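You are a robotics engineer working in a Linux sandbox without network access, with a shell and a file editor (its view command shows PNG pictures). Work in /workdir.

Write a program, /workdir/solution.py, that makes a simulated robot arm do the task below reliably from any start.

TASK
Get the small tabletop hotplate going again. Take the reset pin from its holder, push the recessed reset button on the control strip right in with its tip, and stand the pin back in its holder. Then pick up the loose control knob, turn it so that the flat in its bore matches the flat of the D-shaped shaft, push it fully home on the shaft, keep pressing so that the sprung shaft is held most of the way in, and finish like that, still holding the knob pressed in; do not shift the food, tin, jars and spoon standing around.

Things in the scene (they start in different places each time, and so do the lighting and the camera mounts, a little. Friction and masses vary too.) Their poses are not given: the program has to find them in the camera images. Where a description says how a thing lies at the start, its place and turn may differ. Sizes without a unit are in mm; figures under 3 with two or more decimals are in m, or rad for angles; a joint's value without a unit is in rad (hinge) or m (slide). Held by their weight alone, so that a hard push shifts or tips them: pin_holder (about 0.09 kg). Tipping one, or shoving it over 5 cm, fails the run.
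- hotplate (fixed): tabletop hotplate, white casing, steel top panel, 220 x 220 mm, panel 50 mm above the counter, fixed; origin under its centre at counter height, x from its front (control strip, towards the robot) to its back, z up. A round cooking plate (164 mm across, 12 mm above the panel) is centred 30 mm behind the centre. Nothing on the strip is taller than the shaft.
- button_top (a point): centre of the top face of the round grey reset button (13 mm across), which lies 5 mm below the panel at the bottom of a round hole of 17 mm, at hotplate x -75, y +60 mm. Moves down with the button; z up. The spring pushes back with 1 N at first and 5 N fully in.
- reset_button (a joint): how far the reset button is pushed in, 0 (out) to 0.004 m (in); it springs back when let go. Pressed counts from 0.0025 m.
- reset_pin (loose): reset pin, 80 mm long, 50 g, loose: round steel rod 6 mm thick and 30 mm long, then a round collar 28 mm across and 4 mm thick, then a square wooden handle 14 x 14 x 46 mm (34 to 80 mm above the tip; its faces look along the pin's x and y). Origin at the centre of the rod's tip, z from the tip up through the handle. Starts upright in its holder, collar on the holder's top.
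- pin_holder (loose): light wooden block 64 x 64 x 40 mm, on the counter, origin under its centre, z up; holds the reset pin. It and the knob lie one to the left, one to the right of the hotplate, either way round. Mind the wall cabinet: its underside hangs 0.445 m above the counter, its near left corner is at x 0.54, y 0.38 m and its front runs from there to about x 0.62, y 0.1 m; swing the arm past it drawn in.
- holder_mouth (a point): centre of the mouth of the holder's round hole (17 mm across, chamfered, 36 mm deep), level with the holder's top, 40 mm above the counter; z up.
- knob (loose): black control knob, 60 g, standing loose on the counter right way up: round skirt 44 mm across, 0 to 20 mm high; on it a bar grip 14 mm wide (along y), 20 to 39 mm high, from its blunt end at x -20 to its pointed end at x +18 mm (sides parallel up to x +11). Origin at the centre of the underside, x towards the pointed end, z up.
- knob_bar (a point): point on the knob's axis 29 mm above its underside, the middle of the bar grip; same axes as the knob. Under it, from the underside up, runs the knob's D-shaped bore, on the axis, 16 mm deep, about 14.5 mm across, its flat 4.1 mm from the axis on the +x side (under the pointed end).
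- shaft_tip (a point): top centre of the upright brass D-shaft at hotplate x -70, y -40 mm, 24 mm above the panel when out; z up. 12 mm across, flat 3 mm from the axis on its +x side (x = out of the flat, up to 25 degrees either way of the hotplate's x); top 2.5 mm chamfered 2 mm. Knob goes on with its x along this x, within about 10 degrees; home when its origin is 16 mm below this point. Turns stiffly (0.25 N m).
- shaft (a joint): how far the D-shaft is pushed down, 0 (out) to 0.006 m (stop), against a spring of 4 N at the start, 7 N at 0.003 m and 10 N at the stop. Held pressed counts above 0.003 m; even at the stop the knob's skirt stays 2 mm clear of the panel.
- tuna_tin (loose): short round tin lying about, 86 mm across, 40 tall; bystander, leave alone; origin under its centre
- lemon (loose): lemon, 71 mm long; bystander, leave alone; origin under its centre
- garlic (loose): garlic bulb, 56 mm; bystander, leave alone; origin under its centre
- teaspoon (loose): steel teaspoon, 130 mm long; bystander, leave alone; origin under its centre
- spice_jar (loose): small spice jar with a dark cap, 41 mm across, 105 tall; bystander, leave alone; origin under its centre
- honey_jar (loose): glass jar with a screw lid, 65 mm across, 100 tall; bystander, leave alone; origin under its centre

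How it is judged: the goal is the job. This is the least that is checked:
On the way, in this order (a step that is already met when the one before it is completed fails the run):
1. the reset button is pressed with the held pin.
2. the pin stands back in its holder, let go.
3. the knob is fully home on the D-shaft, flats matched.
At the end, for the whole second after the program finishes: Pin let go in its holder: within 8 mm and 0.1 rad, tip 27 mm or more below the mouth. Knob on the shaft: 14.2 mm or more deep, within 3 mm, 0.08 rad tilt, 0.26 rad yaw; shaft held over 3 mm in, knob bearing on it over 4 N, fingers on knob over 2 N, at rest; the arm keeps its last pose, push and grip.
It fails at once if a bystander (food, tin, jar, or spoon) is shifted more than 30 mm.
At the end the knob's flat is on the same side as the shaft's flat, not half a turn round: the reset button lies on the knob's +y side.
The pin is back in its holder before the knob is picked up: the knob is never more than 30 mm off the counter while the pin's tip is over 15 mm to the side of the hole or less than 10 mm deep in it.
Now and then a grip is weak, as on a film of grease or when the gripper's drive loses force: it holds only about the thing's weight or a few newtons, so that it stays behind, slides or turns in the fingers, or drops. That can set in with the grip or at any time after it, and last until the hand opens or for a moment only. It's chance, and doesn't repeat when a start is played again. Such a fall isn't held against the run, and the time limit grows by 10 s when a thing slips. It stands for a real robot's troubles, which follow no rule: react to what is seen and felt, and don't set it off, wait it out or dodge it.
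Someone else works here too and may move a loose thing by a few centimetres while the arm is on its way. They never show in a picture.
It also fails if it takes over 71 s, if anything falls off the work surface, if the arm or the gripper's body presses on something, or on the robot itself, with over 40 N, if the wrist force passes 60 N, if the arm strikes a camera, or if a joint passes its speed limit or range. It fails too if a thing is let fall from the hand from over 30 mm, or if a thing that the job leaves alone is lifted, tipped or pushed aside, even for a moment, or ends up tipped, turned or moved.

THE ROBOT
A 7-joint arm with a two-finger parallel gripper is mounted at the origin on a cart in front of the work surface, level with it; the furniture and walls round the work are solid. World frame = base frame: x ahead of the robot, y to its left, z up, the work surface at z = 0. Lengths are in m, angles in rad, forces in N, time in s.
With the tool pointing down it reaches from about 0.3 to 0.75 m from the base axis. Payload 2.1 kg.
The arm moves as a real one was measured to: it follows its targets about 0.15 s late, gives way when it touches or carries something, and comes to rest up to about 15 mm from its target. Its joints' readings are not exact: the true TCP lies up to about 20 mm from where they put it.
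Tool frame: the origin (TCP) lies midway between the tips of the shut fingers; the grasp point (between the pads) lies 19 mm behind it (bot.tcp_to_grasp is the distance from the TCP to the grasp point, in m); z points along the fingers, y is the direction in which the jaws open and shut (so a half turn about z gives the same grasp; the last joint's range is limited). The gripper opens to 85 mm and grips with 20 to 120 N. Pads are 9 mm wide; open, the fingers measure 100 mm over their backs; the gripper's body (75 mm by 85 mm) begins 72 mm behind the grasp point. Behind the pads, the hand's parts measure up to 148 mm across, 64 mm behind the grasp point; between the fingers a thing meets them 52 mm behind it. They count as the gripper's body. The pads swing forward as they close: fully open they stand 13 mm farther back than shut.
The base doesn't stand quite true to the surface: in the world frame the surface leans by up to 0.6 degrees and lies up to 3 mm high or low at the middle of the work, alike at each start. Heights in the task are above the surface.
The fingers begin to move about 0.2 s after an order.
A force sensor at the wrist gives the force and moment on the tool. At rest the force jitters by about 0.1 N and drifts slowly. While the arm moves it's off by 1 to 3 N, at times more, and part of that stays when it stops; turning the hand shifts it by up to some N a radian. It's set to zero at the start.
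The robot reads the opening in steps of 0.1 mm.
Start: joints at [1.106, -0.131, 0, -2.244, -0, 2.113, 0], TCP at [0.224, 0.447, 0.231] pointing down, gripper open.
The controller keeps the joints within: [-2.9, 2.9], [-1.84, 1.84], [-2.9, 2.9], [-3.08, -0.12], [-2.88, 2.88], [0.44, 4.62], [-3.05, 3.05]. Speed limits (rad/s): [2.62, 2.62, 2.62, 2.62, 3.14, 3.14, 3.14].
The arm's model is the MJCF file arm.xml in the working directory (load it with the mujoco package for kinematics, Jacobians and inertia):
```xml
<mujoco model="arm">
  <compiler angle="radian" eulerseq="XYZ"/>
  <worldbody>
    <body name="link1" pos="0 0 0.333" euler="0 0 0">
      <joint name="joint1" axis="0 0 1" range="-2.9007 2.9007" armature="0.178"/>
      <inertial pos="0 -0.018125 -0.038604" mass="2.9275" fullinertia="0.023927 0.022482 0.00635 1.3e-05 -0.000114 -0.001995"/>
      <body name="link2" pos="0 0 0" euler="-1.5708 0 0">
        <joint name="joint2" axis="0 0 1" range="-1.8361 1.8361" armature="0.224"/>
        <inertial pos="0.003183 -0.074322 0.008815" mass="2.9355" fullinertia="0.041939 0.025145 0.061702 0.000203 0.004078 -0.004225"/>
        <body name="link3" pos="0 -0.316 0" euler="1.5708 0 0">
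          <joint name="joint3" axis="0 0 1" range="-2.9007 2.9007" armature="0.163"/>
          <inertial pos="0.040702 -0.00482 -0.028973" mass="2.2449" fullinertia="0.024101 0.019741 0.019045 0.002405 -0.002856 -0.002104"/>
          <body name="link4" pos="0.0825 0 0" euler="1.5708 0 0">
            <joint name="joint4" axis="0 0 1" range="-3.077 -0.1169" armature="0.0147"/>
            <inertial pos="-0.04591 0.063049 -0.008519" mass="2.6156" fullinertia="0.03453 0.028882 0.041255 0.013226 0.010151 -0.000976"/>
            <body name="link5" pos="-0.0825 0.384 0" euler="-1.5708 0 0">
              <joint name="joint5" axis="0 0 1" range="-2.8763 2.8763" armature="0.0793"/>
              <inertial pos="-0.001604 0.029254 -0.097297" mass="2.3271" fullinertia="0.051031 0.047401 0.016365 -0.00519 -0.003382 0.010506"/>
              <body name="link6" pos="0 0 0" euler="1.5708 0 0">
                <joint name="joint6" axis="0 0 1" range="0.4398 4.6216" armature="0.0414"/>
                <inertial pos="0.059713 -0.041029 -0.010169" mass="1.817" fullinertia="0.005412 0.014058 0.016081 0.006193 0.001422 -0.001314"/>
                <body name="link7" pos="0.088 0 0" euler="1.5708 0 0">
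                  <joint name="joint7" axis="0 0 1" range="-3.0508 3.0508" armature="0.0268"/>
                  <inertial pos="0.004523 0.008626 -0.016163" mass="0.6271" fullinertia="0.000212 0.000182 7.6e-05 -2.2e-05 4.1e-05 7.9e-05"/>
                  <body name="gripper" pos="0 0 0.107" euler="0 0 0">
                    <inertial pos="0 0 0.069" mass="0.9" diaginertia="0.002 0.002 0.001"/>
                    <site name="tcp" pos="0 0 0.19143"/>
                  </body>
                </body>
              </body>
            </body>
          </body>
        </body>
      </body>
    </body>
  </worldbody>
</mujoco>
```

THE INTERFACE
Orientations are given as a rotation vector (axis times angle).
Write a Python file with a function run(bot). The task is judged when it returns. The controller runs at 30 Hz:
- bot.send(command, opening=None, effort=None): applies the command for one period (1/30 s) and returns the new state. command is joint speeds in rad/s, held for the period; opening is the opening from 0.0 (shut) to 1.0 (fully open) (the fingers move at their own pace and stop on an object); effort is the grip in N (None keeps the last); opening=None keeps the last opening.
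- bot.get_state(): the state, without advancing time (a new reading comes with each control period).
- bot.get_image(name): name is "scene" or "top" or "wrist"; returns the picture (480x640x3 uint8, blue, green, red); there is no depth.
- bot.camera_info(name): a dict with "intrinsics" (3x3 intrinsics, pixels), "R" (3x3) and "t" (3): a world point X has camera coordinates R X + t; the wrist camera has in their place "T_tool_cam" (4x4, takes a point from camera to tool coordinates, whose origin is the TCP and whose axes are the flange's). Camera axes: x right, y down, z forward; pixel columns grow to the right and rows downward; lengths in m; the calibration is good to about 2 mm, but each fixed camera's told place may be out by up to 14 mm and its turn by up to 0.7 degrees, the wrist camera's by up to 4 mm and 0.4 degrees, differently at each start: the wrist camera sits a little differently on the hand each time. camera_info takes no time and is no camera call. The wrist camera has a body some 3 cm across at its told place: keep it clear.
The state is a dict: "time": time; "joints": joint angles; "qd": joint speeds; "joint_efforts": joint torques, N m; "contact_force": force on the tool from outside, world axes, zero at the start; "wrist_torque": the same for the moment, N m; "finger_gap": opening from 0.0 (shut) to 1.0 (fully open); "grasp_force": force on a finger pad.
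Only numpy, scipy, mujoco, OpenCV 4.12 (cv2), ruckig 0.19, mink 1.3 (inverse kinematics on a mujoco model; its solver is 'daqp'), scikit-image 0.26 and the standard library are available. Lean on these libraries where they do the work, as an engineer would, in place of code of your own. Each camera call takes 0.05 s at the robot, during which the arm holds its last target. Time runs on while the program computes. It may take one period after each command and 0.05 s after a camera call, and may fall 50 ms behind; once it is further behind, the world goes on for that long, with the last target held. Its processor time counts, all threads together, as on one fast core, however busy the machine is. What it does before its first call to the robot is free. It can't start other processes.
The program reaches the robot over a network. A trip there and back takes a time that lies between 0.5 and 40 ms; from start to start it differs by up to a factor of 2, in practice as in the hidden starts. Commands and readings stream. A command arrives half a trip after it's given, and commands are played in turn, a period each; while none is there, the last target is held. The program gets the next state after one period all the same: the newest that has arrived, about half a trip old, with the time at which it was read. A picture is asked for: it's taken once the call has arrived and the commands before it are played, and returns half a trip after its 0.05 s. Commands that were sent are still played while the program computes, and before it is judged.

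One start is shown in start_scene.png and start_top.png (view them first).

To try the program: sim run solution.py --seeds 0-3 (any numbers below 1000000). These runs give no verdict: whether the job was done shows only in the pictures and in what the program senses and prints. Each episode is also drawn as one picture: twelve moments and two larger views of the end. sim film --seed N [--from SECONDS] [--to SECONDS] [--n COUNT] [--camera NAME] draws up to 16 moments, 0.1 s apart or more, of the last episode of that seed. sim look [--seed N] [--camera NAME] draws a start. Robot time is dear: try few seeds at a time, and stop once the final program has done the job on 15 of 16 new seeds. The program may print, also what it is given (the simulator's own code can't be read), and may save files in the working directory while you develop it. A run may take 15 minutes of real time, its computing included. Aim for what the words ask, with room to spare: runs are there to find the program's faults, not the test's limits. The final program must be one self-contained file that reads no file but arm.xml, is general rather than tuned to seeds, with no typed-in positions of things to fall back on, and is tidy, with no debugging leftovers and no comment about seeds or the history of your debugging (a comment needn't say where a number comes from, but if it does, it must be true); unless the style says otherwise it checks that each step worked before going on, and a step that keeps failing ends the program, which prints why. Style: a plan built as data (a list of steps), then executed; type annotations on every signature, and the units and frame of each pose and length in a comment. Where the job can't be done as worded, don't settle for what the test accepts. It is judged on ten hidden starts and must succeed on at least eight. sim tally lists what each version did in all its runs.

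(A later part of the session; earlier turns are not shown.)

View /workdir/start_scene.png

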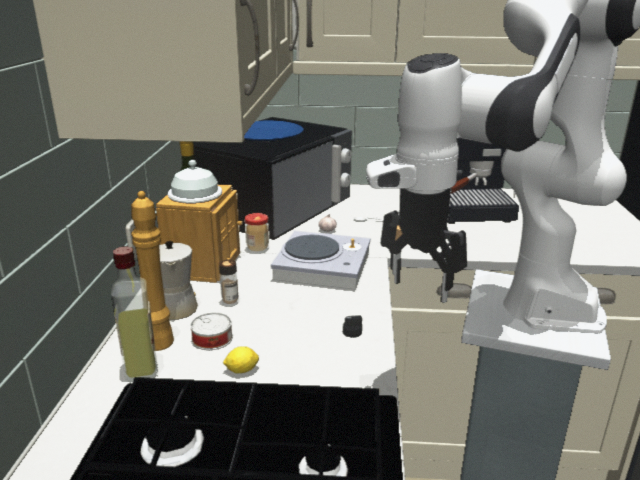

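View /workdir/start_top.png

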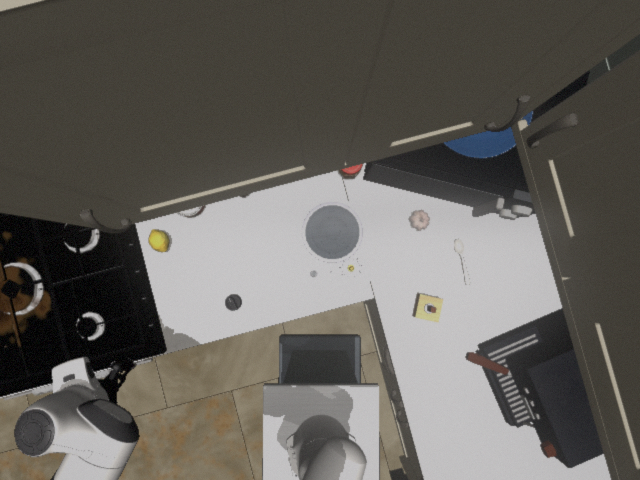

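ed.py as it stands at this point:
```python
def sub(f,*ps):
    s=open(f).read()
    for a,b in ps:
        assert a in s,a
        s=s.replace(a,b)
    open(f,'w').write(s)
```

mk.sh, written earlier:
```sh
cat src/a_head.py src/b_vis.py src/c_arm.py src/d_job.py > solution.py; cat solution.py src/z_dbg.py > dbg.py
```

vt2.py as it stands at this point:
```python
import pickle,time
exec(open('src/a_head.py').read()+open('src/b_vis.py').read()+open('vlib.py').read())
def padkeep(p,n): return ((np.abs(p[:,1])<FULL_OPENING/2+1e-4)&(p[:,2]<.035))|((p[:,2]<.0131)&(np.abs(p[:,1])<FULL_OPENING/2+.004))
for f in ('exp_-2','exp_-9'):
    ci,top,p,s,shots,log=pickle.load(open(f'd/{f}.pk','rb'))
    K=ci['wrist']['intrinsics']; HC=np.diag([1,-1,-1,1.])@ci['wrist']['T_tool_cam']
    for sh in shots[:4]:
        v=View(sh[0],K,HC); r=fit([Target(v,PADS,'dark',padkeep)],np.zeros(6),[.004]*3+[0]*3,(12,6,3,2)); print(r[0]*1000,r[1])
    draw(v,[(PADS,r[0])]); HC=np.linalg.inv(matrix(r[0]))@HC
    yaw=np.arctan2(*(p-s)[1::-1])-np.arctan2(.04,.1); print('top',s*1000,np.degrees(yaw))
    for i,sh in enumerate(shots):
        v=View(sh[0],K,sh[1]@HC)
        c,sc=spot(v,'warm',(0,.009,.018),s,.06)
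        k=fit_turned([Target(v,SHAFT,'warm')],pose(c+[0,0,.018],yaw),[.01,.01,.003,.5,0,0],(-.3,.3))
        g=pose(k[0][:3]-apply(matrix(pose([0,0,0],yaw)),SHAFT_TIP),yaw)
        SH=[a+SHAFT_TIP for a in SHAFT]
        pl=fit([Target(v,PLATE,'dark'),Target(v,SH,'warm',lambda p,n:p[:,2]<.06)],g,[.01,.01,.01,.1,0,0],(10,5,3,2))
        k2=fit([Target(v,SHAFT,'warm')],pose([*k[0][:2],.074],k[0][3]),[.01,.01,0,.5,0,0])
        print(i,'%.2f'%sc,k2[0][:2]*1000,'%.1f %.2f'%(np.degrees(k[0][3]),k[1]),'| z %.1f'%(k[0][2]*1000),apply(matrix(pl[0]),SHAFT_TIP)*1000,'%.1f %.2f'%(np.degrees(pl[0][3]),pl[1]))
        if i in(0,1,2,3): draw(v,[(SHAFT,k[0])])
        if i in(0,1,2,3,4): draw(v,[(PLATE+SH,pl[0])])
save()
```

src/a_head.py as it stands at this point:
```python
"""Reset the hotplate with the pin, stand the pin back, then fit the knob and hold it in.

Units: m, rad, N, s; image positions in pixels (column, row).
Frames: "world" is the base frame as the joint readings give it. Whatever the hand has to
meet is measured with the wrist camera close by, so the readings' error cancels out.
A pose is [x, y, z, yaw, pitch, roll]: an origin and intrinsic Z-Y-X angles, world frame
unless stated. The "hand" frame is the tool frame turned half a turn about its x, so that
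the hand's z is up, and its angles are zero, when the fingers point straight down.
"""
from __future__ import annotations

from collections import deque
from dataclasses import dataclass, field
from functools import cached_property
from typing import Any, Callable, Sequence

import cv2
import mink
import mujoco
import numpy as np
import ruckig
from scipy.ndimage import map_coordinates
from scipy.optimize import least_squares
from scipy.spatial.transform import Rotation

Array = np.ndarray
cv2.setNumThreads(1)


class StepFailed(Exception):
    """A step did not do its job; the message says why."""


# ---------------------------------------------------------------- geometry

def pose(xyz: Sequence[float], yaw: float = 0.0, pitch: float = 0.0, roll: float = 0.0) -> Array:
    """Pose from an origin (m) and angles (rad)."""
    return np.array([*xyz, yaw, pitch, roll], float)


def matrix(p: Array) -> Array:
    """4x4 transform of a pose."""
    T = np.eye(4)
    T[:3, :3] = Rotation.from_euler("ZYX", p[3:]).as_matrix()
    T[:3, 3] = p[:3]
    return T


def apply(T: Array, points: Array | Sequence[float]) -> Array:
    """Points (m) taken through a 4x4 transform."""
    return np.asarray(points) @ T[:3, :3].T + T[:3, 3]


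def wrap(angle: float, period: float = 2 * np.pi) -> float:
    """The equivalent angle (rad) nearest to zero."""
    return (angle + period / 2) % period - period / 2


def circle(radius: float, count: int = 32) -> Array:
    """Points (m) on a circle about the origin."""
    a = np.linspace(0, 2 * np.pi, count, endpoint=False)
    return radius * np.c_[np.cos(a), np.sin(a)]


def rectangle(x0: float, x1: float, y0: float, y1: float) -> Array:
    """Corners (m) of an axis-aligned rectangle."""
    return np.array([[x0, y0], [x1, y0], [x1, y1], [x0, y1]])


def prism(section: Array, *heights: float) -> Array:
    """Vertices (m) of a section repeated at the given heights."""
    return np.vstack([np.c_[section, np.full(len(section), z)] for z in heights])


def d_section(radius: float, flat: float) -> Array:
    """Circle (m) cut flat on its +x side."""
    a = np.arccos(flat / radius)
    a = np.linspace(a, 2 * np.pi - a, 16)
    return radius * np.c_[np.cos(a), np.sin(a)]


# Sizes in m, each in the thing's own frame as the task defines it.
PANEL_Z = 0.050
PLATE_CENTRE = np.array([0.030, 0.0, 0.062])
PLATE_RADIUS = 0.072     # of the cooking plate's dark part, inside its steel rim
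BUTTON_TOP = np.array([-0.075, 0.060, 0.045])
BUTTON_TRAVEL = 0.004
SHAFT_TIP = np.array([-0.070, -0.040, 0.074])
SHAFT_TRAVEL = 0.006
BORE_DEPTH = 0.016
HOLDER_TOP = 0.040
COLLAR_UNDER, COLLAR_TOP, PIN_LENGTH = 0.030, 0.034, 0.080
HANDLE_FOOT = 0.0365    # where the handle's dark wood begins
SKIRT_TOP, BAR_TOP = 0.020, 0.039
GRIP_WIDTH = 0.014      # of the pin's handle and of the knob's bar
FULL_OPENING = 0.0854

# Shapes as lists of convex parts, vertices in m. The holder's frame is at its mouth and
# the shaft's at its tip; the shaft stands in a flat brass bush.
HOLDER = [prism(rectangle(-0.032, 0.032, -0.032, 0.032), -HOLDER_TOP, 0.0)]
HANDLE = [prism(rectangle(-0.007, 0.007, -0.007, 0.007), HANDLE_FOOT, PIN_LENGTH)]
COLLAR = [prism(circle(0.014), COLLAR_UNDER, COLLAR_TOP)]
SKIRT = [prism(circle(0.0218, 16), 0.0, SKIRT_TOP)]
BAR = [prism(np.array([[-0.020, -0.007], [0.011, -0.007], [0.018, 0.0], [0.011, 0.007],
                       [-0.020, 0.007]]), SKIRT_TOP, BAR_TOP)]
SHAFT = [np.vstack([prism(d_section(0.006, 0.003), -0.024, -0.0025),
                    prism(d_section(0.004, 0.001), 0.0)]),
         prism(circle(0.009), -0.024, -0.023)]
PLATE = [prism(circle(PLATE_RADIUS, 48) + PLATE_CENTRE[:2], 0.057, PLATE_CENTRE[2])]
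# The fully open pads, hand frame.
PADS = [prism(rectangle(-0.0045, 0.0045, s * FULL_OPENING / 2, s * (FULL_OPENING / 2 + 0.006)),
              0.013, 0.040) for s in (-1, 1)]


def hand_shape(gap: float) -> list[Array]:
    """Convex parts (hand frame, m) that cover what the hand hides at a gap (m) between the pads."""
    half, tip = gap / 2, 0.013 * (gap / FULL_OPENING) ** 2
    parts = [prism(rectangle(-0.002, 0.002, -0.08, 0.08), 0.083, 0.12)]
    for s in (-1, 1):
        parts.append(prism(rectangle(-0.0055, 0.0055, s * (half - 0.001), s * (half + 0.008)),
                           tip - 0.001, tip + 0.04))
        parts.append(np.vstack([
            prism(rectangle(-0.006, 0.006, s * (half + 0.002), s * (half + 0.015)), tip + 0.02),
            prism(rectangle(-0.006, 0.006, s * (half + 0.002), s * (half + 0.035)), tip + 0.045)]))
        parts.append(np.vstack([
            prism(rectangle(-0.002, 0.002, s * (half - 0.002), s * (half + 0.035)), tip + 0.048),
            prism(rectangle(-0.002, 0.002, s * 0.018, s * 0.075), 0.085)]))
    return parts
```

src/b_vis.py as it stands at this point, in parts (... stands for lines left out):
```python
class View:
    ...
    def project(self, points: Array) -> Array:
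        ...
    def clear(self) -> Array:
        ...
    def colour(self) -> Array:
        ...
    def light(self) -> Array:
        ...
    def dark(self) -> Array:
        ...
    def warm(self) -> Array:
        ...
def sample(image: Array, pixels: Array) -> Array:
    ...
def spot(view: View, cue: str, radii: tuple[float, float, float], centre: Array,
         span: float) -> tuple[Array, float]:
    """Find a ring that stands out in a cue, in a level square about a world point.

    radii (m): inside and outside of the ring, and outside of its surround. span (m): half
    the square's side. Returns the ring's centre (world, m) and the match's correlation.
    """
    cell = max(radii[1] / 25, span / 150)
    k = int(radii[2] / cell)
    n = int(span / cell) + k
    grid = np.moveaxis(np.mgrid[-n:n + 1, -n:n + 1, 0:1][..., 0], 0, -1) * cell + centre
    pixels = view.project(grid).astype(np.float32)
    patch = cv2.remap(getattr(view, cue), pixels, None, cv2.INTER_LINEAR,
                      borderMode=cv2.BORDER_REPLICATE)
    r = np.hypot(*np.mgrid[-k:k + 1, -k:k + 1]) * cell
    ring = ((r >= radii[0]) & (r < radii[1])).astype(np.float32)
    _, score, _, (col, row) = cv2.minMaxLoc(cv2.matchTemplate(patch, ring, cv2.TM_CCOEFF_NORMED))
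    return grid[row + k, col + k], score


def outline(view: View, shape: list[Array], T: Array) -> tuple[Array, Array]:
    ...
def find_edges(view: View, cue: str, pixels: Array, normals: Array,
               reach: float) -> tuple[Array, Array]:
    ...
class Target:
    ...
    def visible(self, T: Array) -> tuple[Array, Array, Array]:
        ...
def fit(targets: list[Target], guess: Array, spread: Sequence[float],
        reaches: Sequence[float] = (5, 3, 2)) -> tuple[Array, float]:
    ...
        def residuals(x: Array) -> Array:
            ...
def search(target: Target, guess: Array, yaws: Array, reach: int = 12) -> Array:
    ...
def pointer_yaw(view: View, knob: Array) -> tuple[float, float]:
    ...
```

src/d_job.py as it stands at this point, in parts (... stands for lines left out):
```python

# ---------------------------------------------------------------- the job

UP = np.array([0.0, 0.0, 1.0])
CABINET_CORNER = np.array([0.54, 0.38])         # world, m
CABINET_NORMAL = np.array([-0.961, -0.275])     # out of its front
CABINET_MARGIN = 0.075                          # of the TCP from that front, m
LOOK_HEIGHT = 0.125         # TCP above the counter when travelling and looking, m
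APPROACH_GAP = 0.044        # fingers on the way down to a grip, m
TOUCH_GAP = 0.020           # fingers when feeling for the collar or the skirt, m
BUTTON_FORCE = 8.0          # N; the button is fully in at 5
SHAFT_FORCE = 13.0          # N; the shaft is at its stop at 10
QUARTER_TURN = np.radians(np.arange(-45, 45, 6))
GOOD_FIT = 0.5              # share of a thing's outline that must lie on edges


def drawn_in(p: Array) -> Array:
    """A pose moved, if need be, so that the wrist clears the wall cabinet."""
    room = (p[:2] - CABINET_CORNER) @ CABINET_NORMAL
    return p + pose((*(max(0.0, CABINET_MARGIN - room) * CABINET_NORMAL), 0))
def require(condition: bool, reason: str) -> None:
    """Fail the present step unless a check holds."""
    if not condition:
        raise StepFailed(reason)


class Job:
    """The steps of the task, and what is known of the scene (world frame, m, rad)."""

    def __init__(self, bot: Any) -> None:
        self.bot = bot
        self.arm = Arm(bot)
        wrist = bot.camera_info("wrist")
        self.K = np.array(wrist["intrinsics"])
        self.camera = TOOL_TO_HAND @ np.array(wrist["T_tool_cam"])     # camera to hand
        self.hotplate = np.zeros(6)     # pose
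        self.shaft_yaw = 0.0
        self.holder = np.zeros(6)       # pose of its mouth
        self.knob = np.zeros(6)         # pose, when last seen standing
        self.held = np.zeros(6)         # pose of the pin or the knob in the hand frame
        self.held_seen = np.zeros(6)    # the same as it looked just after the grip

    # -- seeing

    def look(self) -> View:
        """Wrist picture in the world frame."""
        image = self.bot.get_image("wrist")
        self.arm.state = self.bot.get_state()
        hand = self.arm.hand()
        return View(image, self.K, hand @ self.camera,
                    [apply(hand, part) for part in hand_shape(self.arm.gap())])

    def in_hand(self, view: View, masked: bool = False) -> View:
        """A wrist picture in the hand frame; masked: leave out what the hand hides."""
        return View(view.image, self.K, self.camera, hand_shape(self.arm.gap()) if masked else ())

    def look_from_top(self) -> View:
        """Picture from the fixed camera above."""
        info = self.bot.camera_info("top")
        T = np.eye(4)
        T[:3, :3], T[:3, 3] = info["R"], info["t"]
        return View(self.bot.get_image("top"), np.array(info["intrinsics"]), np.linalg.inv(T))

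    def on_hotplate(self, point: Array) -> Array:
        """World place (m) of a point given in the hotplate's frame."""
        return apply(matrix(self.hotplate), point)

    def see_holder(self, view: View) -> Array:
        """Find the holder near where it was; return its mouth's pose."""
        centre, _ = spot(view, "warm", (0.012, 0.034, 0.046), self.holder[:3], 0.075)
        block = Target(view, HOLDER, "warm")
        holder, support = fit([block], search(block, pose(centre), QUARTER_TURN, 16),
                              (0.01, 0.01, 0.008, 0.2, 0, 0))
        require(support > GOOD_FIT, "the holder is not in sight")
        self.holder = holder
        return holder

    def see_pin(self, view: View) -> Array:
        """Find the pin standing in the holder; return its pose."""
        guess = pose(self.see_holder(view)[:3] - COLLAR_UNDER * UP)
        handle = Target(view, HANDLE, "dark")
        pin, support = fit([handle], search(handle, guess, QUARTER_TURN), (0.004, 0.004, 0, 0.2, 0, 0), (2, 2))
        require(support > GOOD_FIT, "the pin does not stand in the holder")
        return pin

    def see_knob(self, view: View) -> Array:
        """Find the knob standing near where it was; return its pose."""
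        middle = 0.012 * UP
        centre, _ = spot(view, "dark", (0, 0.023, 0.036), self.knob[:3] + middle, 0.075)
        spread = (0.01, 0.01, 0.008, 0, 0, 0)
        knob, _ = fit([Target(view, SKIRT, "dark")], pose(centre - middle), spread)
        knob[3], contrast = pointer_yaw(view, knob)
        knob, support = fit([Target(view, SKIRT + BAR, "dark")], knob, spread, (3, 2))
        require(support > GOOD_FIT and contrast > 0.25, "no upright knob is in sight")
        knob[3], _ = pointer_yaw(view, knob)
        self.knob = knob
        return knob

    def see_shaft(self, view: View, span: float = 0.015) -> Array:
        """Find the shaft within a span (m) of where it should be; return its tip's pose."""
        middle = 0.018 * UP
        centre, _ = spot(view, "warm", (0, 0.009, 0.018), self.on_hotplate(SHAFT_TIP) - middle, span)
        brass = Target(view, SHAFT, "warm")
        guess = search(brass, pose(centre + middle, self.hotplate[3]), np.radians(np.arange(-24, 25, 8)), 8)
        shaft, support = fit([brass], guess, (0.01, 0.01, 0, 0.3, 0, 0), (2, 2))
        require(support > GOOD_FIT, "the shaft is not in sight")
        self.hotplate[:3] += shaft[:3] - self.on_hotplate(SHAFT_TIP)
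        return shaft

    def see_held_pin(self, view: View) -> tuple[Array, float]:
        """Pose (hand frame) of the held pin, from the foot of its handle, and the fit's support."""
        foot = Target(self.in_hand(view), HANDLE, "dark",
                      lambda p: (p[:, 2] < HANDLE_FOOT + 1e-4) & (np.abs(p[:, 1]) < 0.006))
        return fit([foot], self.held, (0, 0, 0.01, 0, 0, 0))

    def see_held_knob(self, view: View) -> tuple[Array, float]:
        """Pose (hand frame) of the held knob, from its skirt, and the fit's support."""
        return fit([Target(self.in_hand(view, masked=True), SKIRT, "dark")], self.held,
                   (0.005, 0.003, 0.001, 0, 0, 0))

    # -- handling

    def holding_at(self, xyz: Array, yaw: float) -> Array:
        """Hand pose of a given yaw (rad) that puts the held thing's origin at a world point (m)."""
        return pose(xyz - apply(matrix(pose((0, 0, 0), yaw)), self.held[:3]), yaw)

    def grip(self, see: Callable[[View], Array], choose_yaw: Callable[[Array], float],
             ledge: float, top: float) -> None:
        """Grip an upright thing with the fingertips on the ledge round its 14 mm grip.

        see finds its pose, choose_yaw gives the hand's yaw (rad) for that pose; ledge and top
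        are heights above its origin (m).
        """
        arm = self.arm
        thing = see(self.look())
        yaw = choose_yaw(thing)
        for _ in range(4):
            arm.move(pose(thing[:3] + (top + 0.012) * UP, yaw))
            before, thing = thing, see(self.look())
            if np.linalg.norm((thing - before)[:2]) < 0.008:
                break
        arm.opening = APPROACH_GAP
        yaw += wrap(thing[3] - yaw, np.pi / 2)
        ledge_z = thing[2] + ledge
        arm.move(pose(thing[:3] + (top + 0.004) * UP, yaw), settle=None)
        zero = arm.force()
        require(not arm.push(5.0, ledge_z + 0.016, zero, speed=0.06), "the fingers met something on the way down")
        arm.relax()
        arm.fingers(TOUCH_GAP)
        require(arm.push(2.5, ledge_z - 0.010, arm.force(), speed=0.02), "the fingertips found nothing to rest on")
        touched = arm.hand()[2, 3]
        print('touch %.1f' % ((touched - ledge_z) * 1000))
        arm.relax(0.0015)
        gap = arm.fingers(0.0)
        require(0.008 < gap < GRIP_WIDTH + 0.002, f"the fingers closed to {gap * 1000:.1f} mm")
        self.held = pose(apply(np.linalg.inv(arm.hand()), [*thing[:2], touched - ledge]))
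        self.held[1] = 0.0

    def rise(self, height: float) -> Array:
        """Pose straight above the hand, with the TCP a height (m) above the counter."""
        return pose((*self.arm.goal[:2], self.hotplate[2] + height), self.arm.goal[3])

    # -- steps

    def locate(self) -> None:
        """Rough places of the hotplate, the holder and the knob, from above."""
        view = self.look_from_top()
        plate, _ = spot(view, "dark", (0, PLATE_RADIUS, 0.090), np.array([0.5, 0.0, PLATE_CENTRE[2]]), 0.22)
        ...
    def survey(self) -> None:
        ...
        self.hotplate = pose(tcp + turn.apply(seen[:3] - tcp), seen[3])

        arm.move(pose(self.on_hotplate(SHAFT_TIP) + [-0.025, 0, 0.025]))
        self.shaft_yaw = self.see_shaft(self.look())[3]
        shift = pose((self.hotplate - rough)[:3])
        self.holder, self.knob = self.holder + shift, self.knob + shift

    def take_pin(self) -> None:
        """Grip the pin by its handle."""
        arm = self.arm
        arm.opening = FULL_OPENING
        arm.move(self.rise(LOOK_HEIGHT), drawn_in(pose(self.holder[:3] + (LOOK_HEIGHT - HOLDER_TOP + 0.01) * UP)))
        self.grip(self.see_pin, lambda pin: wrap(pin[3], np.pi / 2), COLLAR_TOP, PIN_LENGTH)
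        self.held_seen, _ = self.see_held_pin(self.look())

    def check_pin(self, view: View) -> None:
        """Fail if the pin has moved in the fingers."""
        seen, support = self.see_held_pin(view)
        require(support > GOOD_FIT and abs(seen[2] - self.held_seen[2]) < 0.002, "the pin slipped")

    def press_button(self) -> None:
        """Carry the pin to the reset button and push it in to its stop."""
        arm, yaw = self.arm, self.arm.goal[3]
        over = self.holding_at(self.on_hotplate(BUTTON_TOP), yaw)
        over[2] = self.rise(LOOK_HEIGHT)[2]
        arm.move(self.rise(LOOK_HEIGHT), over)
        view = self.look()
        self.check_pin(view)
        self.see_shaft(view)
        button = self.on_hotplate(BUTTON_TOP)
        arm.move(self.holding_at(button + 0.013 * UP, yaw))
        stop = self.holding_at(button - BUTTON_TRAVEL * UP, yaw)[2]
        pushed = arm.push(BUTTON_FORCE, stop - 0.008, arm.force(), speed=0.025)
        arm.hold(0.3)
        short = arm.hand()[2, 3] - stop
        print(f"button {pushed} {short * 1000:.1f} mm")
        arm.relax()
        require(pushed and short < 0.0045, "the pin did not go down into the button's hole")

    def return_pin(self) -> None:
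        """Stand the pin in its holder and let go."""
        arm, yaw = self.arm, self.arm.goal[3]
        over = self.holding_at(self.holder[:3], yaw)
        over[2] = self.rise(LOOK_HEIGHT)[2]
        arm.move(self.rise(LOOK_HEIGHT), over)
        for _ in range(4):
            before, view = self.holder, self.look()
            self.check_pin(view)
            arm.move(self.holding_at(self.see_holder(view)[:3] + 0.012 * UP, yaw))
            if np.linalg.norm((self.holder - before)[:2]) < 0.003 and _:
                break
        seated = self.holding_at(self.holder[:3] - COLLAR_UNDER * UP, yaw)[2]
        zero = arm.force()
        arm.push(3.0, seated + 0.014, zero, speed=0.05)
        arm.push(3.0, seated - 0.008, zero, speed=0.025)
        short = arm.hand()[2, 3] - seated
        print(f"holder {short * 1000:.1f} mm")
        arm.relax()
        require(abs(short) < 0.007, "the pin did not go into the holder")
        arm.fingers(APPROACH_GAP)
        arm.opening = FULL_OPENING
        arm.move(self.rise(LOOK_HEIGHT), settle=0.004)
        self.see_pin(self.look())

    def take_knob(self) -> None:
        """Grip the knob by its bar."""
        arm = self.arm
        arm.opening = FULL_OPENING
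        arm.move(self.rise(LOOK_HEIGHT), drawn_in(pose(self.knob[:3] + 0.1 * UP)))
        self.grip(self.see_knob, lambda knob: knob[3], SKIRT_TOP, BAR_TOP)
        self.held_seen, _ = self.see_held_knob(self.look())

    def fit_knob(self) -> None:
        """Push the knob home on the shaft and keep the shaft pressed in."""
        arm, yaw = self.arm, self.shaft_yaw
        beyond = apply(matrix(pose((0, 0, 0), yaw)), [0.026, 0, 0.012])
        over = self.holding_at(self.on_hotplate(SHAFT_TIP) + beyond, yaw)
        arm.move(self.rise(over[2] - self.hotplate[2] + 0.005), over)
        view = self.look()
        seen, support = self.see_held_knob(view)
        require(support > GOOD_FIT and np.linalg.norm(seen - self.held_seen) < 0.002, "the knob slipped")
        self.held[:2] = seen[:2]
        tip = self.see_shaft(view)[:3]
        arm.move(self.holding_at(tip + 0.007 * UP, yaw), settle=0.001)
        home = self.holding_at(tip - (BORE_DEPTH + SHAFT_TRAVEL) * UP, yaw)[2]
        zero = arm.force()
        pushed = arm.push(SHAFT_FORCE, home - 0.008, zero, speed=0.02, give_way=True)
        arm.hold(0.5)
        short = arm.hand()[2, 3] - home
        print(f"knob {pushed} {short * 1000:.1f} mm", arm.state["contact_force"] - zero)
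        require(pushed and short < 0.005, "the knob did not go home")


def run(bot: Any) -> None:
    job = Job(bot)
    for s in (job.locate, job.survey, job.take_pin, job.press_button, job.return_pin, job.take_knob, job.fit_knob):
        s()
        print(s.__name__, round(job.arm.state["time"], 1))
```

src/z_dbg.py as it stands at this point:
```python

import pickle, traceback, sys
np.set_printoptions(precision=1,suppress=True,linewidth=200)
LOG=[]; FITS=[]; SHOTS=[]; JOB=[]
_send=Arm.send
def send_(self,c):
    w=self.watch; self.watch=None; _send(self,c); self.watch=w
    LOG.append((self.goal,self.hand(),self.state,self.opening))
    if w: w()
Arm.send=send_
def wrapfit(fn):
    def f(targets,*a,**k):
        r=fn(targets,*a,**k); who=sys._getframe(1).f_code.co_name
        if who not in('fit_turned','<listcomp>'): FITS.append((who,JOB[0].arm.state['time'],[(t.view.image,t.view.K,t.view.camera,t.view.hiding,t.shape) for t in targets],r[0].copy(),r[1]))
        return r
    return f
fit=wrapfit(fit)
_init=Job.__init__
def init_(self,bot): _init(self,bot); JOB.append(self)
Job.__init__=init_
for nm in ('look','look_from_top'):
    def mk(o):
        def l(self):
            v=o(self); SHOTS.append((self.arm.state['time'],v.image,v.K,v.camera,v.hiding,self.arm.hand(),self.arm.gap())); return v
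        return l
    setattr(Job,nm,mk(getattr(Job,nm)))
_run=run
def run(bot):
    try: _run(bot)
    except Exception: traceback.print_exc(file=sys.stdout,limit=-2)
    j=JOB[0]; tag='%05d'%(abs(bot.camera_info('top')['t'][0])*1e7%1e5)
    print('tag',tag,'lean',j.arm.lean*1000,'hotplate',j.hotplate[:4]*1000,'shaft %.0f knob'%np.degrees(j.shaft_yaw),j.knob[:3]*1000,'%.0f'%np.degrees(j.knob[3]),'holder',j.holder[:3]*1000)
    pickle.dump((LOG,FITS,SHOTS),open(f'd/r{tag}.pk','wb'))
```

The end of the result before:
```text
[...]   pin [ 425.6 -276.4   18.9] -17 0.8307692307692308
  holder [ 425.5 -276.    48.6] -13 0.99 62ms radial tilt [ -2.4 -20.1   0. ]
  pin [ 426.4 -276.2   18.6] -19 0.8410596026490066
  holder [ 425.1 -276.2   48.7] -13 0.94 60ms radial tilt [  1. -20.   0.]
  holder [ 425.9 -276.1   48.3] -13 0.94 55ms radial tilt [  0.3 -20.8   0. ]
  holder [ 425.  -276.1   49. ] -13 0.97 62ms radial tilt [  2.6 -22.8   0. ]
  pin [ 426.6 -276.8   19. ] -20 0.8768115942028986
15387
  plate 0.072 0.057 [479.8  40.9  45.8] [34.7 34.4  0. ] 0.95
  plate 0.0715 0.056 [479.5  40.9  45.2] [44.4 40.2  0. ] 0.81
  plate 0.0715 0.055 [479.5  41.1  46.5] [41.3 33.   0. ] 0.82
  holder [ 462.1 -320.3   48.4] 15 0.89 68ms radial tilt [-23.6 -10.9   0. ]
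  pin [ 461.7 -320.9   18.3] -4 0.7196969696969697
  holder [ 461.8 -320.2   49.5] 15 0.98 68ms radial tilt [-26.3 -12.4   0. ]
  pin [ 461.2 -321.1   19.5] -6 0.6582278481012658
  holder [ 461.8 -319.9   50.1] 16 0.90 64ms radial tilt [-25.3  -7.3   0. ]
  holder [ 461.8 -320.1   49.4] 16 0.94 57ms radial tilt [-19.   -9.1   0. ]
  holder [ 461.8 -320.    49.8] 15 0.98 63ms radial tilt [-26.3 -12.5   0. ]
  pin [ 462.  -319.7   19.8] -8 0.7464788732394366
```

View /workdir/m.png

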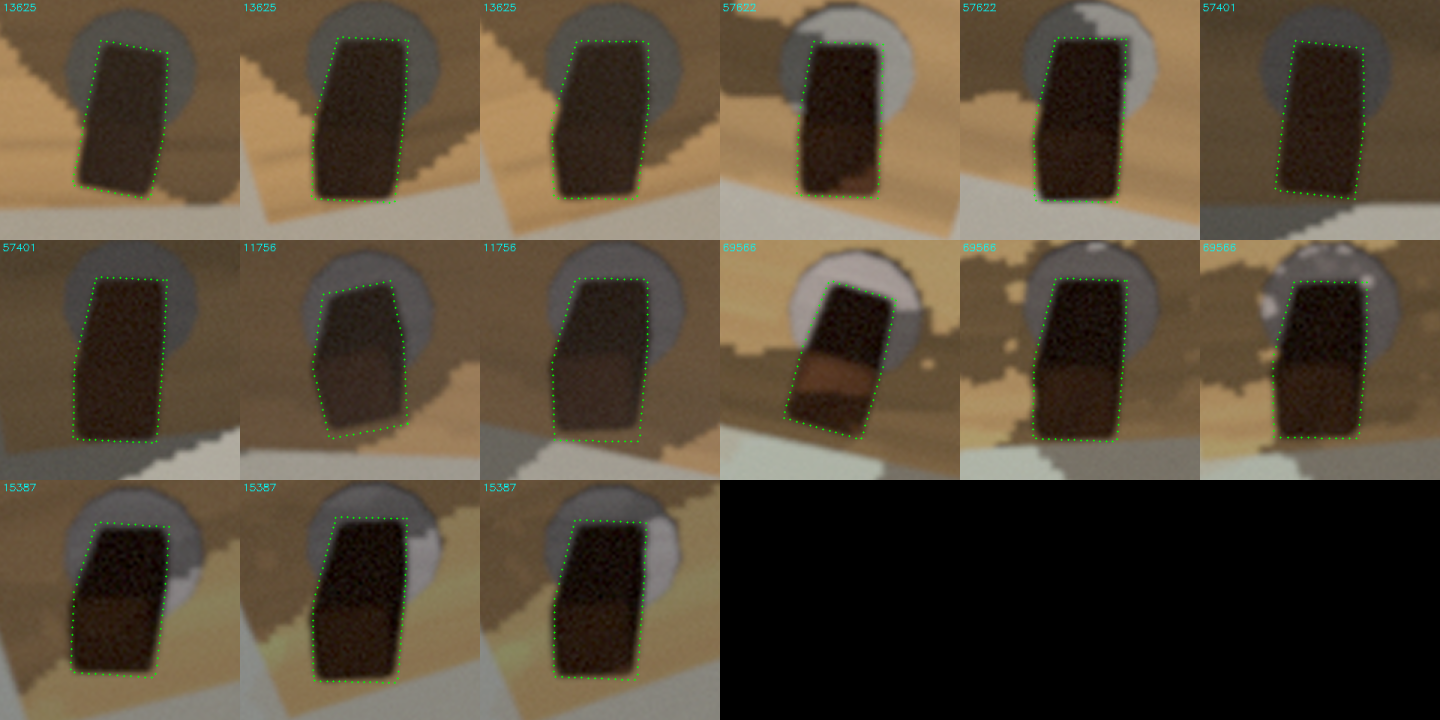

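```bash
cd /workdir; python - <<'E'
from ed import sub
sub('src/a_head.py',("[:2], 0.057,","[:2], 0.055,"),('''says why."""
''','''says why."""


class GripLost(StepFailed):
    """The thing is no longer in the fingers as it should be."""
'''))
sub('src/b_vis.py',('''    patch = cv2.remap(getattr(view, cue), pixels, None, cv2.INTER_LINEAR,
                      borderMode=cv2.BORDER_REPLICATE)
''','''    patch = cv2.remap(getattr(view, cue), pixels, None, cv2.INTER_LINEAR)
    patch[cv2.remap(view.clear, pixels, None, cv2.INTER_NEAREST) == 0] = np.median(patch)
'''))
d=open('src/d_job.py').read()
i=d.index('    def see_held_pin'); j=d.index('    # -- steps'); k=d.index('    def take_pin')
mid='''    def see_held_pin(self, view: View) -> None:
        """Measure, from the foot of its handle, how far the pin has slid along the fingers."""
        self.check_grip()
        foot = Target(self.in_hand(view), HANDLE, "dark",
                      lambda p: (p[:, 2] < HANDLE_FOOT + 1e-4) & (np.abs(p[:, 1]) < 0.005))
        seen, support = fit([foot], self.held, (0, 0, 0.03, 0, 0, 0), (28, 4, 2))
        if support > GOOD_FIT and abs(seen[2] - self.held[2]) > 0.003:
            print(f"the pin slid {(self.held[2] - seen[2]) * 1000:.0f} mm down the fingers")
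            self.held[2] = seen[2]

    def see_held_knob(self, view: View) -> Array:
        """Pose (hand frame) of the held knob, from its skirt."""
        self.check_grip()
        skirt = Target(self.in_hand(view, masked=True), SKIRT, "dark")
        seen, support = fit([skirt], self.held, (0.005, 0.003, 0.001, 0, 0, 0), (8, 4, 2))
        if support < GOOD_FIT:
            raise GripLost("the knob does not sit right in the fingers")
        return seen

    # -- handling

    def note_drop(self) -> None:
        """Remember where the hand was when the fingers last held something."""
        if self.arm.opening == 0.0 and self.arm.gap() > EMPTY_GAP:
            self.last_held_at = self.arm.goal.copy()

    def check_grip(self) -> None:
        """Fail if the fingers have shut on nothing."""
        if self.arm.gap() < EMPTY_GAP:
            raise GripLost("it slipped out of the fingers")

    def holding_at(self, xyz: Array, yaw: float) -> Array:
        """Hand pose of a given yaw (rad) that puts the held thing's origin at a world point (m)."""
        return pose(xyz - apply(matrix(pose((0, 0, 0), yaw)), self.held[:3]), yaw)

    def travel(self, to: Array, height: float) -> None:
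        """Go straight up, across with the TCP at a height (m) above the counter, and stop over a pose."""
        arm, z = self.arm, self.hotplate[2] + height
        arm.move(pose((*arm.goal[:2], max(z, arm.goal[2])), *arm.goal[3:]), pose((*to[:2], z), *to[3:]))

    def let_go(self) -> None:
        """Open the fingers, at first only as far as is safe near other things."""
        if self.arm.opening < APPROACH_GAP:
            self.arm.fingers(APPROACH_GAP)

    def look_over(self, xyz: Array, height: float = TRAVEL_HEIGHT) -> View:
        """Picture taken with the empty hand a height (m) above the counter, over a world point (m)."""
        self.let_go()
        self.travel(self.arm.goal, height) if self.arm.opening < FULL_OPENING else None
        self.arm.opening = FULL_OPENING
        self.travel(drawn_in(pose(xyz)), height)
        return self.look()

    def grip(self, thing: Array, see: Callable[[View], Array], choose_yaw: Callable[[Array], float],
             ledge: float, top: float) -> None:
        """Grip an upright thing with the fingertips on the ledge round its 14 mm grip.

        thing: its pose. see finds that pose anew and choose_yaw gives the hand's yaw (rad) for
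        it. ledge and top are heights above its origin (m).
        """
        arm = self.arm
        for _ in range(3):
            arm.move(pose(thing[:3] + (top + 0.012) * UP, choose_yaw(thing)))
            before, thing = thing, see(self.look())
            if np.linalg.norm((thing - before)[:2]) < 0.008:
                break
        arm.opening = APPROACH_GAP
        arm.move(pose(thing[:3] + (top + 0.006) * UP, choose_yaw(thing)), settle=None)
        ledge_z = thing[2] + ledge
        blocked = arm.push(5.0, ledge_z + 0.016, arm.force(), speed=0.05)
        arm.relax()
        require(not blocked, "the fingers met something on the way down")
        arm.settle(0.002)
        require(np.linalg.norm((see(self.look()) - thing)[:2]) < 0.005, "it was moved under the hand")
        arm.fingers(TOUCH_GAP)
        found = arm.push(2.5, ledge_z - 0.010, arm.force(), speed=0.02)
        touched = arm.hand()[2, 3]
        arm.relax(0.0015)
        require(found and touched < ledge_z + 0.008, "the fingertips did not come to rest beside the grip")
        gap = arm.fingers(0.0)
        require(EMPTY_GAP < gap < GRIP_WIDTH + 0.002, f"the fingers closed to {gap * 1000:.1f} mm")
        require(arm.state["grasp_force"] > arm.effort / 2, "the grip is weak")
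        self.held = pose(apply(np.linalg.inv(arm.hand()), [*thing[:2], touched - ledge + PAD_SWING]))
        self.held[1] = 0.0

    def test_lift(self) -> View:
        """Lift the gripped thing a little, and take a picture to see whether it came along."""
        self.arm.move(self.arm.goal + pose(0.018 * UP), settle=0.003)
        return self.look()

'''
end='''    def take_pin(self) -> None:
        """Grip the pin by its handle."""
        pin = self.see_pin(self.look_over(self.holder[:3]))
        self.grip(pin, self.see_pin, lambda p: self.arm.goal[3] + wrap(p[3] - self.arm.goal[3], np.pi / 2),
                  COLLAR_TOP, PIN_LENGTH)
        gripped = self.held[2]
        self.see_held_pin(self.test_lift())
        if self.held[2] != gripped:
            self.set_down(self.holder[2] - COLLAR_UNDER)
            raise StepFailed("the pin slid in the fingers")

    def set_down(self, level: float) -> float:
        """Lower the held thing until it rests, with its origin near a level (world z, m).

        Returns how far above that level the origin stopped (m).
        """
        arm, zero = self.arm, self.arm.force()
        expected = level - self.held[2]
        arm.push(4.0, expected + 0.012, zero, speed=0.05)
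        arm.push(3.0, expected - 0.008, zero, speed=0.025)
        above = arm.hand()[2, 3] - expected
        arm.relax()
        return above

    def carry_pin(self, xyz: Array) -> View:
        """Bring the pin's tip over a world point (m), clear of the shaft, and take a picture."""
        self.travel(self.holding_at(xyz, self.arm.goal[3]), SHAFT_TIP[2] + 0.016 - self.held[2])
        view = self.look()
        self.see_held_pin(view)
        return view

    def press_button(self) -> None:
        """Carry the pin to the reset button and push it in to its stop."""
        arm, yaw = self.arm, self.arm.goal[3]
        self.see_shaft(self.carry_pin(self.on_hotplate(BUTTON_TOP)))
        button = self.on_hotplate(BUTTON_TOP)
        arm.move(self.holding_at(button + 0.013 * UP, yaw))
        stop = button[2] - BUTTON_TRAVEL
        pushed = arm.push(BUTTON_FORCE, stop + COLLAR_TOP - 0.007, arm.force(), speed=0.025)
        arm.hold(0.3)
        view, height = self.look(), arm.hand()[2, 3]
        arm.relax()
        self.see_held_pin(view)
        short = height + self.held[2] - stop
        print(f"DBG button {pushed} {short * 1000:.1f} mm")
        require(pushed and short < 0.005, "the pin did not go down into the button's hole")
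        self.hotplate[2] += np.clip(short, -0.003, 0.003) / 2

    def return_pin(self) -> None:
        """Stand the pin in its holder and let go."""
        arm, yaw = self.arm, self.arm.goal[3]
        self.see_holder(self.carry_pin(self.holder[:3]))
        for _ in range(3):
            before = self.holder
            arm.move(self.holding_at(before[:3] + 0.012 * UP, yaw))
            view = self.look()
            self.see_held_pin(view)
            if np.linalg.norm((self.see_holder(view) - before)[:2]) < 0.002:
                break
        self.set_down(self.holder[2] - COLLAR_UNDER)
        arm.settle(0.003)
        view = self.look()
        self.see_held_pin(view)
        miss = apply(arm.hand(), self.held[:3]) + COLLAR_UNDER * UP - self.see_holder(view)[:3]
        print("DBG holder", miss * 1000)
        require(np.linalg.norm(miss) < 0.009, "the pin did not go into the holder")
        self.let_go()

    def confirm_pin(self) -> None:
        """See that the pin stands in its holder, and if it does not, pick it up and stand it there."""
        self.see_pin(self.look_over(self.holder[:3]))

    def take_knob(self) -> None:
        """Grip the knob by its bar, the pointed end away from the camera."""
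        knob = self.see_knob(self.look_over(self.knob[:3]))
        facing = np.arctan2(knob[1], knob[0])
        self.grip(knob, self.see_knob, lambda p: facing + np.clip(wrap(p[3] - facing), -WRIST_TURN, WRIST_TURN),
                  SKIRT_TOP, BAR_TOP)
        self.held_seen = self.see_held_knob(self.look())
        self.check_knob(self.test_lift())

    def check_knob(self, view: View) -> None:
        """Fail if the knob has moved in the fingers since it was gripped."""
        seen = self.see_held_knob(view)
        if np.linalg.norm(seen - self.held_seen) > 0.0025:
            raise GripLost("the knob moved in the fingers")
        self.held[:2] = (seen + self.held_seen)[:2] / 2

    def regain_knob(self) -> None:
        """Put a badly held knob back where it stood, or find a fallen one."""
        if self.arm.gap() > EMPTY_GAP:
            if np.linalg.norm((self.arm.goal - self.knob)[:2]) > 0.01:
                self.travel(self.holding_at(self.knob[:3], self.arm.goal[3]), TRAVEL_HEIGHT)
                self.arm.move(self.holding_at(self.knob[:3] + 0.03 * UP, self.arm.goal[3]))
            self.set_down(self.knob[2])
            if self.arm.gap() > EMPTY_GAP:
                return self.let_go()
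        view = self.look_over(self.last_held_at[:3], SEARCH_HEIGHT)
        centre = np.array([*self.last_held_at[:2], self.hotplate[2] + 0.012])
        found, _ = spot(view, "dark", (0, 0.024, 0.038), centre, 0.15)
        self.knob = pose(self.resting_place(view, found, 0.012))

    def resting_place(self, view: View, point: Array, height: float) -> Array:
        """The place (world, m) on the panel or the counter under a thing's middle, which is
        `height` (m) above it and is seen in line with a world point (m)."""
        eye = view.camera[:3, 3]
        for level in (PANEL_Z, 0.0):
            z = self.hotplate[2] + level
            place = eye + (point - eye) * (z + height - eye[2]) / (point[2] - eye[2]) - height * UP
            if np.abs(apply(np.linalg.inv(matrix(self.hotplate)), place)[:2]).max() < PANEL_HALF:
                break
        return place

    def fit_knob(self) -> None:
        """Push the knob home on the shaft and keep the shaft pressed in."""
        arm, yaw = self.arm, self.shaft_yaw
        along = apply(matrix(pose((0, 0, 0), yaw)), [1.0, 0.0, 0.0])
        self.travel(self.holding_at(self.on_hotplate(SHAFT_TIP) + 0.028 * along, yaw),
                    SHAFT_TIP[2] + 0.014 - self.held[2])
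        view = self.look()
        self.check_knob(view)
        tip = self.see_shaft(view)[:3] + next(self.nudges) * along
        arm.move(self.holding_at(tip + 0.007 * UP, yaw), settle=0.001)
        self.check_knob(self.look())
        zero, level = arm.force(), self.holding_at(tip, yaw)[2]
        start = arm.goal.copy()
        pushed = arm.push(SHAFT_FORCE, level - BORE_DEPTH - SHAFT_TRAVEL - 0.006, zero, speed=0.02, give_way=True)
        arm.hold(0.5)
        depth, force = level - arm.hand()[2, 3], (arm.state["contact_force"] - zero)[2]
        print(f"DBG knob {pushed} {depth * 1000:.1f} mm {force:.1f} N", (arm.here() - start)[:2] * 1000)
        if not (pushed and depth > BORE_DEPTH and force > 9.0 and arm.gap() > EMPTY_GAP):
            arm.relax()
            self.check_grip()
            raise StepFailed(f"the knob stopped {depth * 1000:.0f} mm below the shaft's tip, at {force:.0f} N")


# ---------------------------------------------------------------- the plan

@dataclass(frozen=True)
class Step:
    """One entry of the plan."""
    action: Callable[[Job], None]
    tries: int = 3
    # After a lost grip: what sets things right, and the step to go on from.
    recovery: Callable[[Job], None] | None = None
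    resume: Callable[[Job], None] | None = None


PLAN = [
    Step(Job.locate),
    Step(Job.survey),
    Step(Job.take_pin, 5, Job.confirm_pin, Job.take_pin),
    Step(Job.press_button, 4, Job.confirm_pin, Job.take_pin),
    Step(Job.return_pin, 4, Job.confirm_pin, Job.take_knob),
    Step(Job.confirm_pin),
    Step(Job.take_knob, 5, Job.regain_knob, Job.take_knob),
    Step(Job.fit_knob, 5, Job.regain_knob, Job.take_knob),
]


def run(bot: Any) -> None:
    """Carry out the plan; a step that keeps failing ends the program."""
    job = Job(bot)
    actions = [step.action for step in PLAN]
    failures = [0] * len(PLAN)
    index, recovering = 0, False
    while index < len(PLAN):
        step = PLAN[index]
        action = step.recovery if recovering else step.action
        try:
            action(job)
        except StepFailed as failure:
            print(f"{job.arm.state['time']:.1f} s: {action.__name__} failed: {failure}")
            failures[index] += 1
            if failures[index] >= step.tries:
                print(f"giving up: {step.action.__name__} keeps failing")
                return
            recovering = recovering or isinstance(failure, GripLost)
        else:
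            print(f"{job.arm.state['time']:.1f} s: {action.__name__} done")
            index = actions.index(step.resume) if recovering else index + 1
            recovering = False
'''
d=d[:i]+mid+d[j:k]+end
open('src/d_job.py','w').write(d)
sub('src/d_job.py',("LOOK_HEIGHT = 0.125         # TCP above the counter when travelling and looking, m","""TRAVEL_HEIGHT = 0.125       # TCP above the counter when travelling and looking, m
SEARCH_HEIGHT = 0.20        # the same when looking for a fallen thing, m
WRIST_TURN = 2.9            # the most the hand may turn from facing outwards, rad
EMPTY_GAP = 0.006           # fingers closer than this hold nothing, m
PAD_SWING = 0.0008          # how far the pads swing forward as they close on a grip, m"""),
("as it looked just after the grip\n","""as it looked just after the grip
        self.last_held_at = np.zeros(6)     # pose of the hand
        self.nudges = cycle((0.0, 0.002, -0.002))   # along the shaft's x, in turn for each try
        self.arm.watch = self.note_drop
"""),("GOOD_FIT = 0.5 ","GOOD_FIT = 0.45"),("SHAFT_FORCE = 13.0","SHAFT_FORCE = 14.0"),
("        self.travel(self.arm.goal, height) if self.arm.opening < FULL_OPENING else None\n",""))
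sub('src/a_head.py',("from typing","from itertools import cycle\nfrom typing"),("dataclass, field","dataclass"),("PANEL_Z = 0.050","PANEL_Z, PANEL_HALF = 0.050, 0.110"))
sub('src/z_dbg.py',("    pickle.dump","    print('support',' '.join('%s %.2f'%(n[4:],min(f[4] for f in FITS if f[0]==n)) for n in sorted({f[0] for f in FITS})))\n    pickle.dump"))
E
sh mk.sh; sim run dbg.py --seeds 2-4,11,20,22,25,15 | grep -v drawn
```

```text
seed 2: ran (40.31 s, 0.55 s of it while the program computed)
  peaks (forces smoothed over 0.04 s; joint_speed as a share of its limit): {'wrist_N': 14.46, 'joint_speed': 0.49}; upsets: ['knob was moved 19 mm at 26.3 s']
  printed:
    0.0 s: locate done
    4.5 s: survey done
    13.2 s: take_pin done
    DBG button True 1.9 mm
    17.9 s: press_button done
    DBG holder [1.9 0.  1.3]
    23.3 s: return_pin done
    24.7 s: confirm_pin done
    33.3 s: take_knob done
    DBG knob True 18.5 mm 10.4 N [-0.3 -0. ]
    39.0 s: fit_knob done
    tag 57622 lean [16.9 16.7  0. ] hotplate [ 536.6  -66.9    6.9 -176.4] shaft -1 knob [ 381.1 -278.2    6.6] -62 holder [378.8 316.9  47.6]
    support held_knob 0.81 held_pin 1.00 holder 0.88 knob 0.74 pin 0.76 shaft 0.87 ey 0.87
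seed 3: ran (39.18 s, 0.5 s of it while the program computed)
  peaks (forces smoothed over 0.04 s; joint_speed as a share of its limit): {'wrist_N': 13.04, 'joint_speed': 0.44}; upsets: ['knob was moved 25 mm at 1.8 s']
  printed:
    0.0 s: locate done
    4.6 s: survey done
    12.9 s: take_pin done
    DBG button True 2.0 mm
    17.4 s: press_button done
    DBG holder [ 1.8 -0.3  1.6]
    22.7 s: return_pin done
    24.3 s: confirm_pin done
    32.4 s: take_knob done
    DBG knob True 18.3 mm 10.8 N [-0.1  0. ]
    37.9 s: fit_knob done
    tag 57401 lean [18.3 17.5  0. ] hotplate [514.3 -28.3   6.9  24.1] shaft 9 knob [ 445.1 -319.1    6.5] -32 holder [385.5 271.4  47.5]
    support held_knob 0.85 held_pin 1.00 holder 0.87 knob 0.75 pin 0.79 shaft 0.94 ey 0.92
seed 4: ran (43.48 s, 0.57 s of it while the program computed)
  peaks (forces smoothed over 0.04 s; joint_speed as a share of its limit): {'wrist_N': 14.14, 'joint_speed': 0.43}
  printed:
    0.0 s: locate done
    4.3 s: survey done
    12.8 s: take_pin done
    DBG button True 2.0 mm
    17.3 s: press_button done
    22.2 s: return_pin failed: the holder is not in sight
    DBG holder [1.5 0.1 1.4]
    26.7 s: return_pin done
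    28.3 s: confirm_pin done
    36.5 s: take_knob done
    DBG knob True 18.6 mm 13.3 N [-0.2  0.1]
    42.2 s: fit_knob done
    tag 11756 lean [23.7 17.9  0. ] hotplate [ 548.8  -23.     7.  -174. ] shaft 9 knob [ 500.9 -298.6    7.6] -36 holder [420.2 298.9  47.9]
    support held_knob 0.83 held_pin 1.00 holder 0.45 knob 0.65 pin 0.71 shaft 0.96 ey 0.84
seed 11: ran (38.66 s, 0.54 s of it while the program computed)
  peaks (forces smoothed over 0.04 s; joint_speed as a share of its limit): {'wrist_N': 14.22, 'joint_speed': 0.54}
  printed:
    0.0 s: locate done
    4.4 s: survey done
    12.2 s: take_pin done
    DBG button True 2.9 mm
    16.9 s: press_button done
    DBG holder [ 0.2 -0.7  1.7]
    22.3 s: return_pin done
    23.4 s: confirm_pin done
    31.6 s: take_knob done
    DBG knob True 18.2 mm 14.1 N [-0.2  0.2]
    37.4 s: fit_knob done
    tag 17627 lean [16.3 23.   0. ] hotplate [ 585.     0.5    6.6 -197.3] shaft -13 knob [424.9 249.9   5.8] -60 holder [ 409.  -223.4   48.3]
    support held_knob 0.81 held_pin 1.00 holder 0.88 knob 0.71 pin 0.70 shaft 0.99 ey 0.86
seed 20: ran (55.59 s, 1.25 s of it while the program computed)
  peaks (forces smoothed over 0.04 s; joint_speed as a share of its limit): {'wrist_N': 13.14, 'joint_speed': 0.42}; upsets: ['knob was moved 26 mm at 0.6 s']
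  printed:
    0.0 s: locate done
    4.3 s: survey done
    the pin slid -7 mm down the fingers
    13.7 s: take_pin failed: the pin slid in the fingers
    the pin slid -8 mm down the fingers
    23.9 s: take_pin failed: the pin slid in the fingers
    the pin slid -7 mm down the fingers
    33.9 s: take_pin failed: the pin slid in the fingers
    the pin slid -7 mm down the fingers
    43.9 s: take_pin failed: the pin slid in the fingers
    the pin slid -7 mm down the fingers
    54.3 s: take_pin failed: the pin slid in the fingers
    giving up: take_pin keeps failing
    tag 55389 lean [25.3 14.   0. ] hotplate [576.6  35.8  13.3 185.1] shaft 6 knob [408.  307.5  13.3] 0 holder [ 382.9 -245.2   53.9]
    support held_pin 0.86 holder 0.76 pin 0.68 shaft 0.67 ey 0.51
seed 22: ran (39.55 s, 0.59 s of it while the program computed)
  peaks (forces smoothed over 0.04 s; joint_speed as a share of its limit): {'wrist_N': 13.9, 'joint_speed': 0.66}
  printed:
    0.0 s: locate done
    4.3 s: survey done
    12.8 s: take_pin done
    DBG button True 2.2 mm
    17.3 s: press_button done
    DBG holder [1.  0.2 1.5]
    22.8 s: return_pin done
    24.3 s: confirm_pin done
    32.5 s: take_knob done
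    DBG knob True 18.3 mm 12.2 N [-0.3  0.1]
    38.2 s: fit_knob done
    tag 05797 lean [24.3 16.1  0. ] hotplate [ 577.3   -9.7    6.8 -115.6] shaft -19 knob [ 449.8 -257.7    6.6] 48 holder [418.9 324.4  47.6]
    support held_knob 0.82 held_pin 1.00 holder 0.89 knob 0.78 pin 0.77 shaft 0.94 ey 0.80
seed 25: ran (39.33 s, 0.61 s of it while the program computed)
  peaks (forces smoothed over 0.04 s; joint_speed as a share of its limit): {'wrist_N': 13.91, 'joint_speed': 0.45}
  printed:
    0.0 s: locate done
    4.7 s: survey done
    13.0 s: take_pin done
    DBG button True 2.0 mm
    17.4 s: press_button done
    DBG holder [ 1.3 -0.2  2.1]
    22.8 s: return_pin done
    24.5 s: confirm_pin done
    32.3 s: take_knob done
    DBG knob True 18.6 mm 14.7 N [-0.   0.2]
    38.0 s: fit_knob done
    tag 64699 lean [28.5 12.9  0. ] hotplate [532.7 -80.6   7.1 -61.2] shaft 11 knob [ 444.2 -311.2    6.3] 30 holder [396.7 214.2  47.3]
    support held_knob 0.80 held_pin 0.93 holder 0.81 knob 0.77 pin 0.55 shaft 0.95 ey 0.78
seed 15: ran (47.65 s, 0.54 s of it while the program computed)
  peaks (forces smoothed over 0.04 s; joint_speed as a share of its limit): {'wrist_N': 18.06, 'joint_speed': 0.43}
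  printed:
    0.0 s: locate done
    4.5 s: survey done
    12.6 s: take_pin done
    DBG button True 2.0 mm
    17.0 s: press_button done
    DBG holder [ 1.2 -1.   1.8]
    22.2 s: return_pin done
    23.8 s: confirm_pin done
    31.6 s: take_knob failed: the knob moved in the fingers
    32.7 s: regain_knob done
    40.2 s: take_knob done
    DBG knob True 18.8 mm 14.0 N [-0.1  0.5]
    46.3 s: fit_knob done
    tag 01427 lean [22.5 20.2  0. ] hotplate [ 530.3   -6.7    7.1 -194.6] shaft -24 knob [380.6 281.2   6.5] -24 holder [ 407.4 -204.4   48. ]
    support held_knob 0.85 held_pin 1.00 holder 0.88 knob 0.84 pin 0.63 shaft 0.86 ey 0.73
8 run
```

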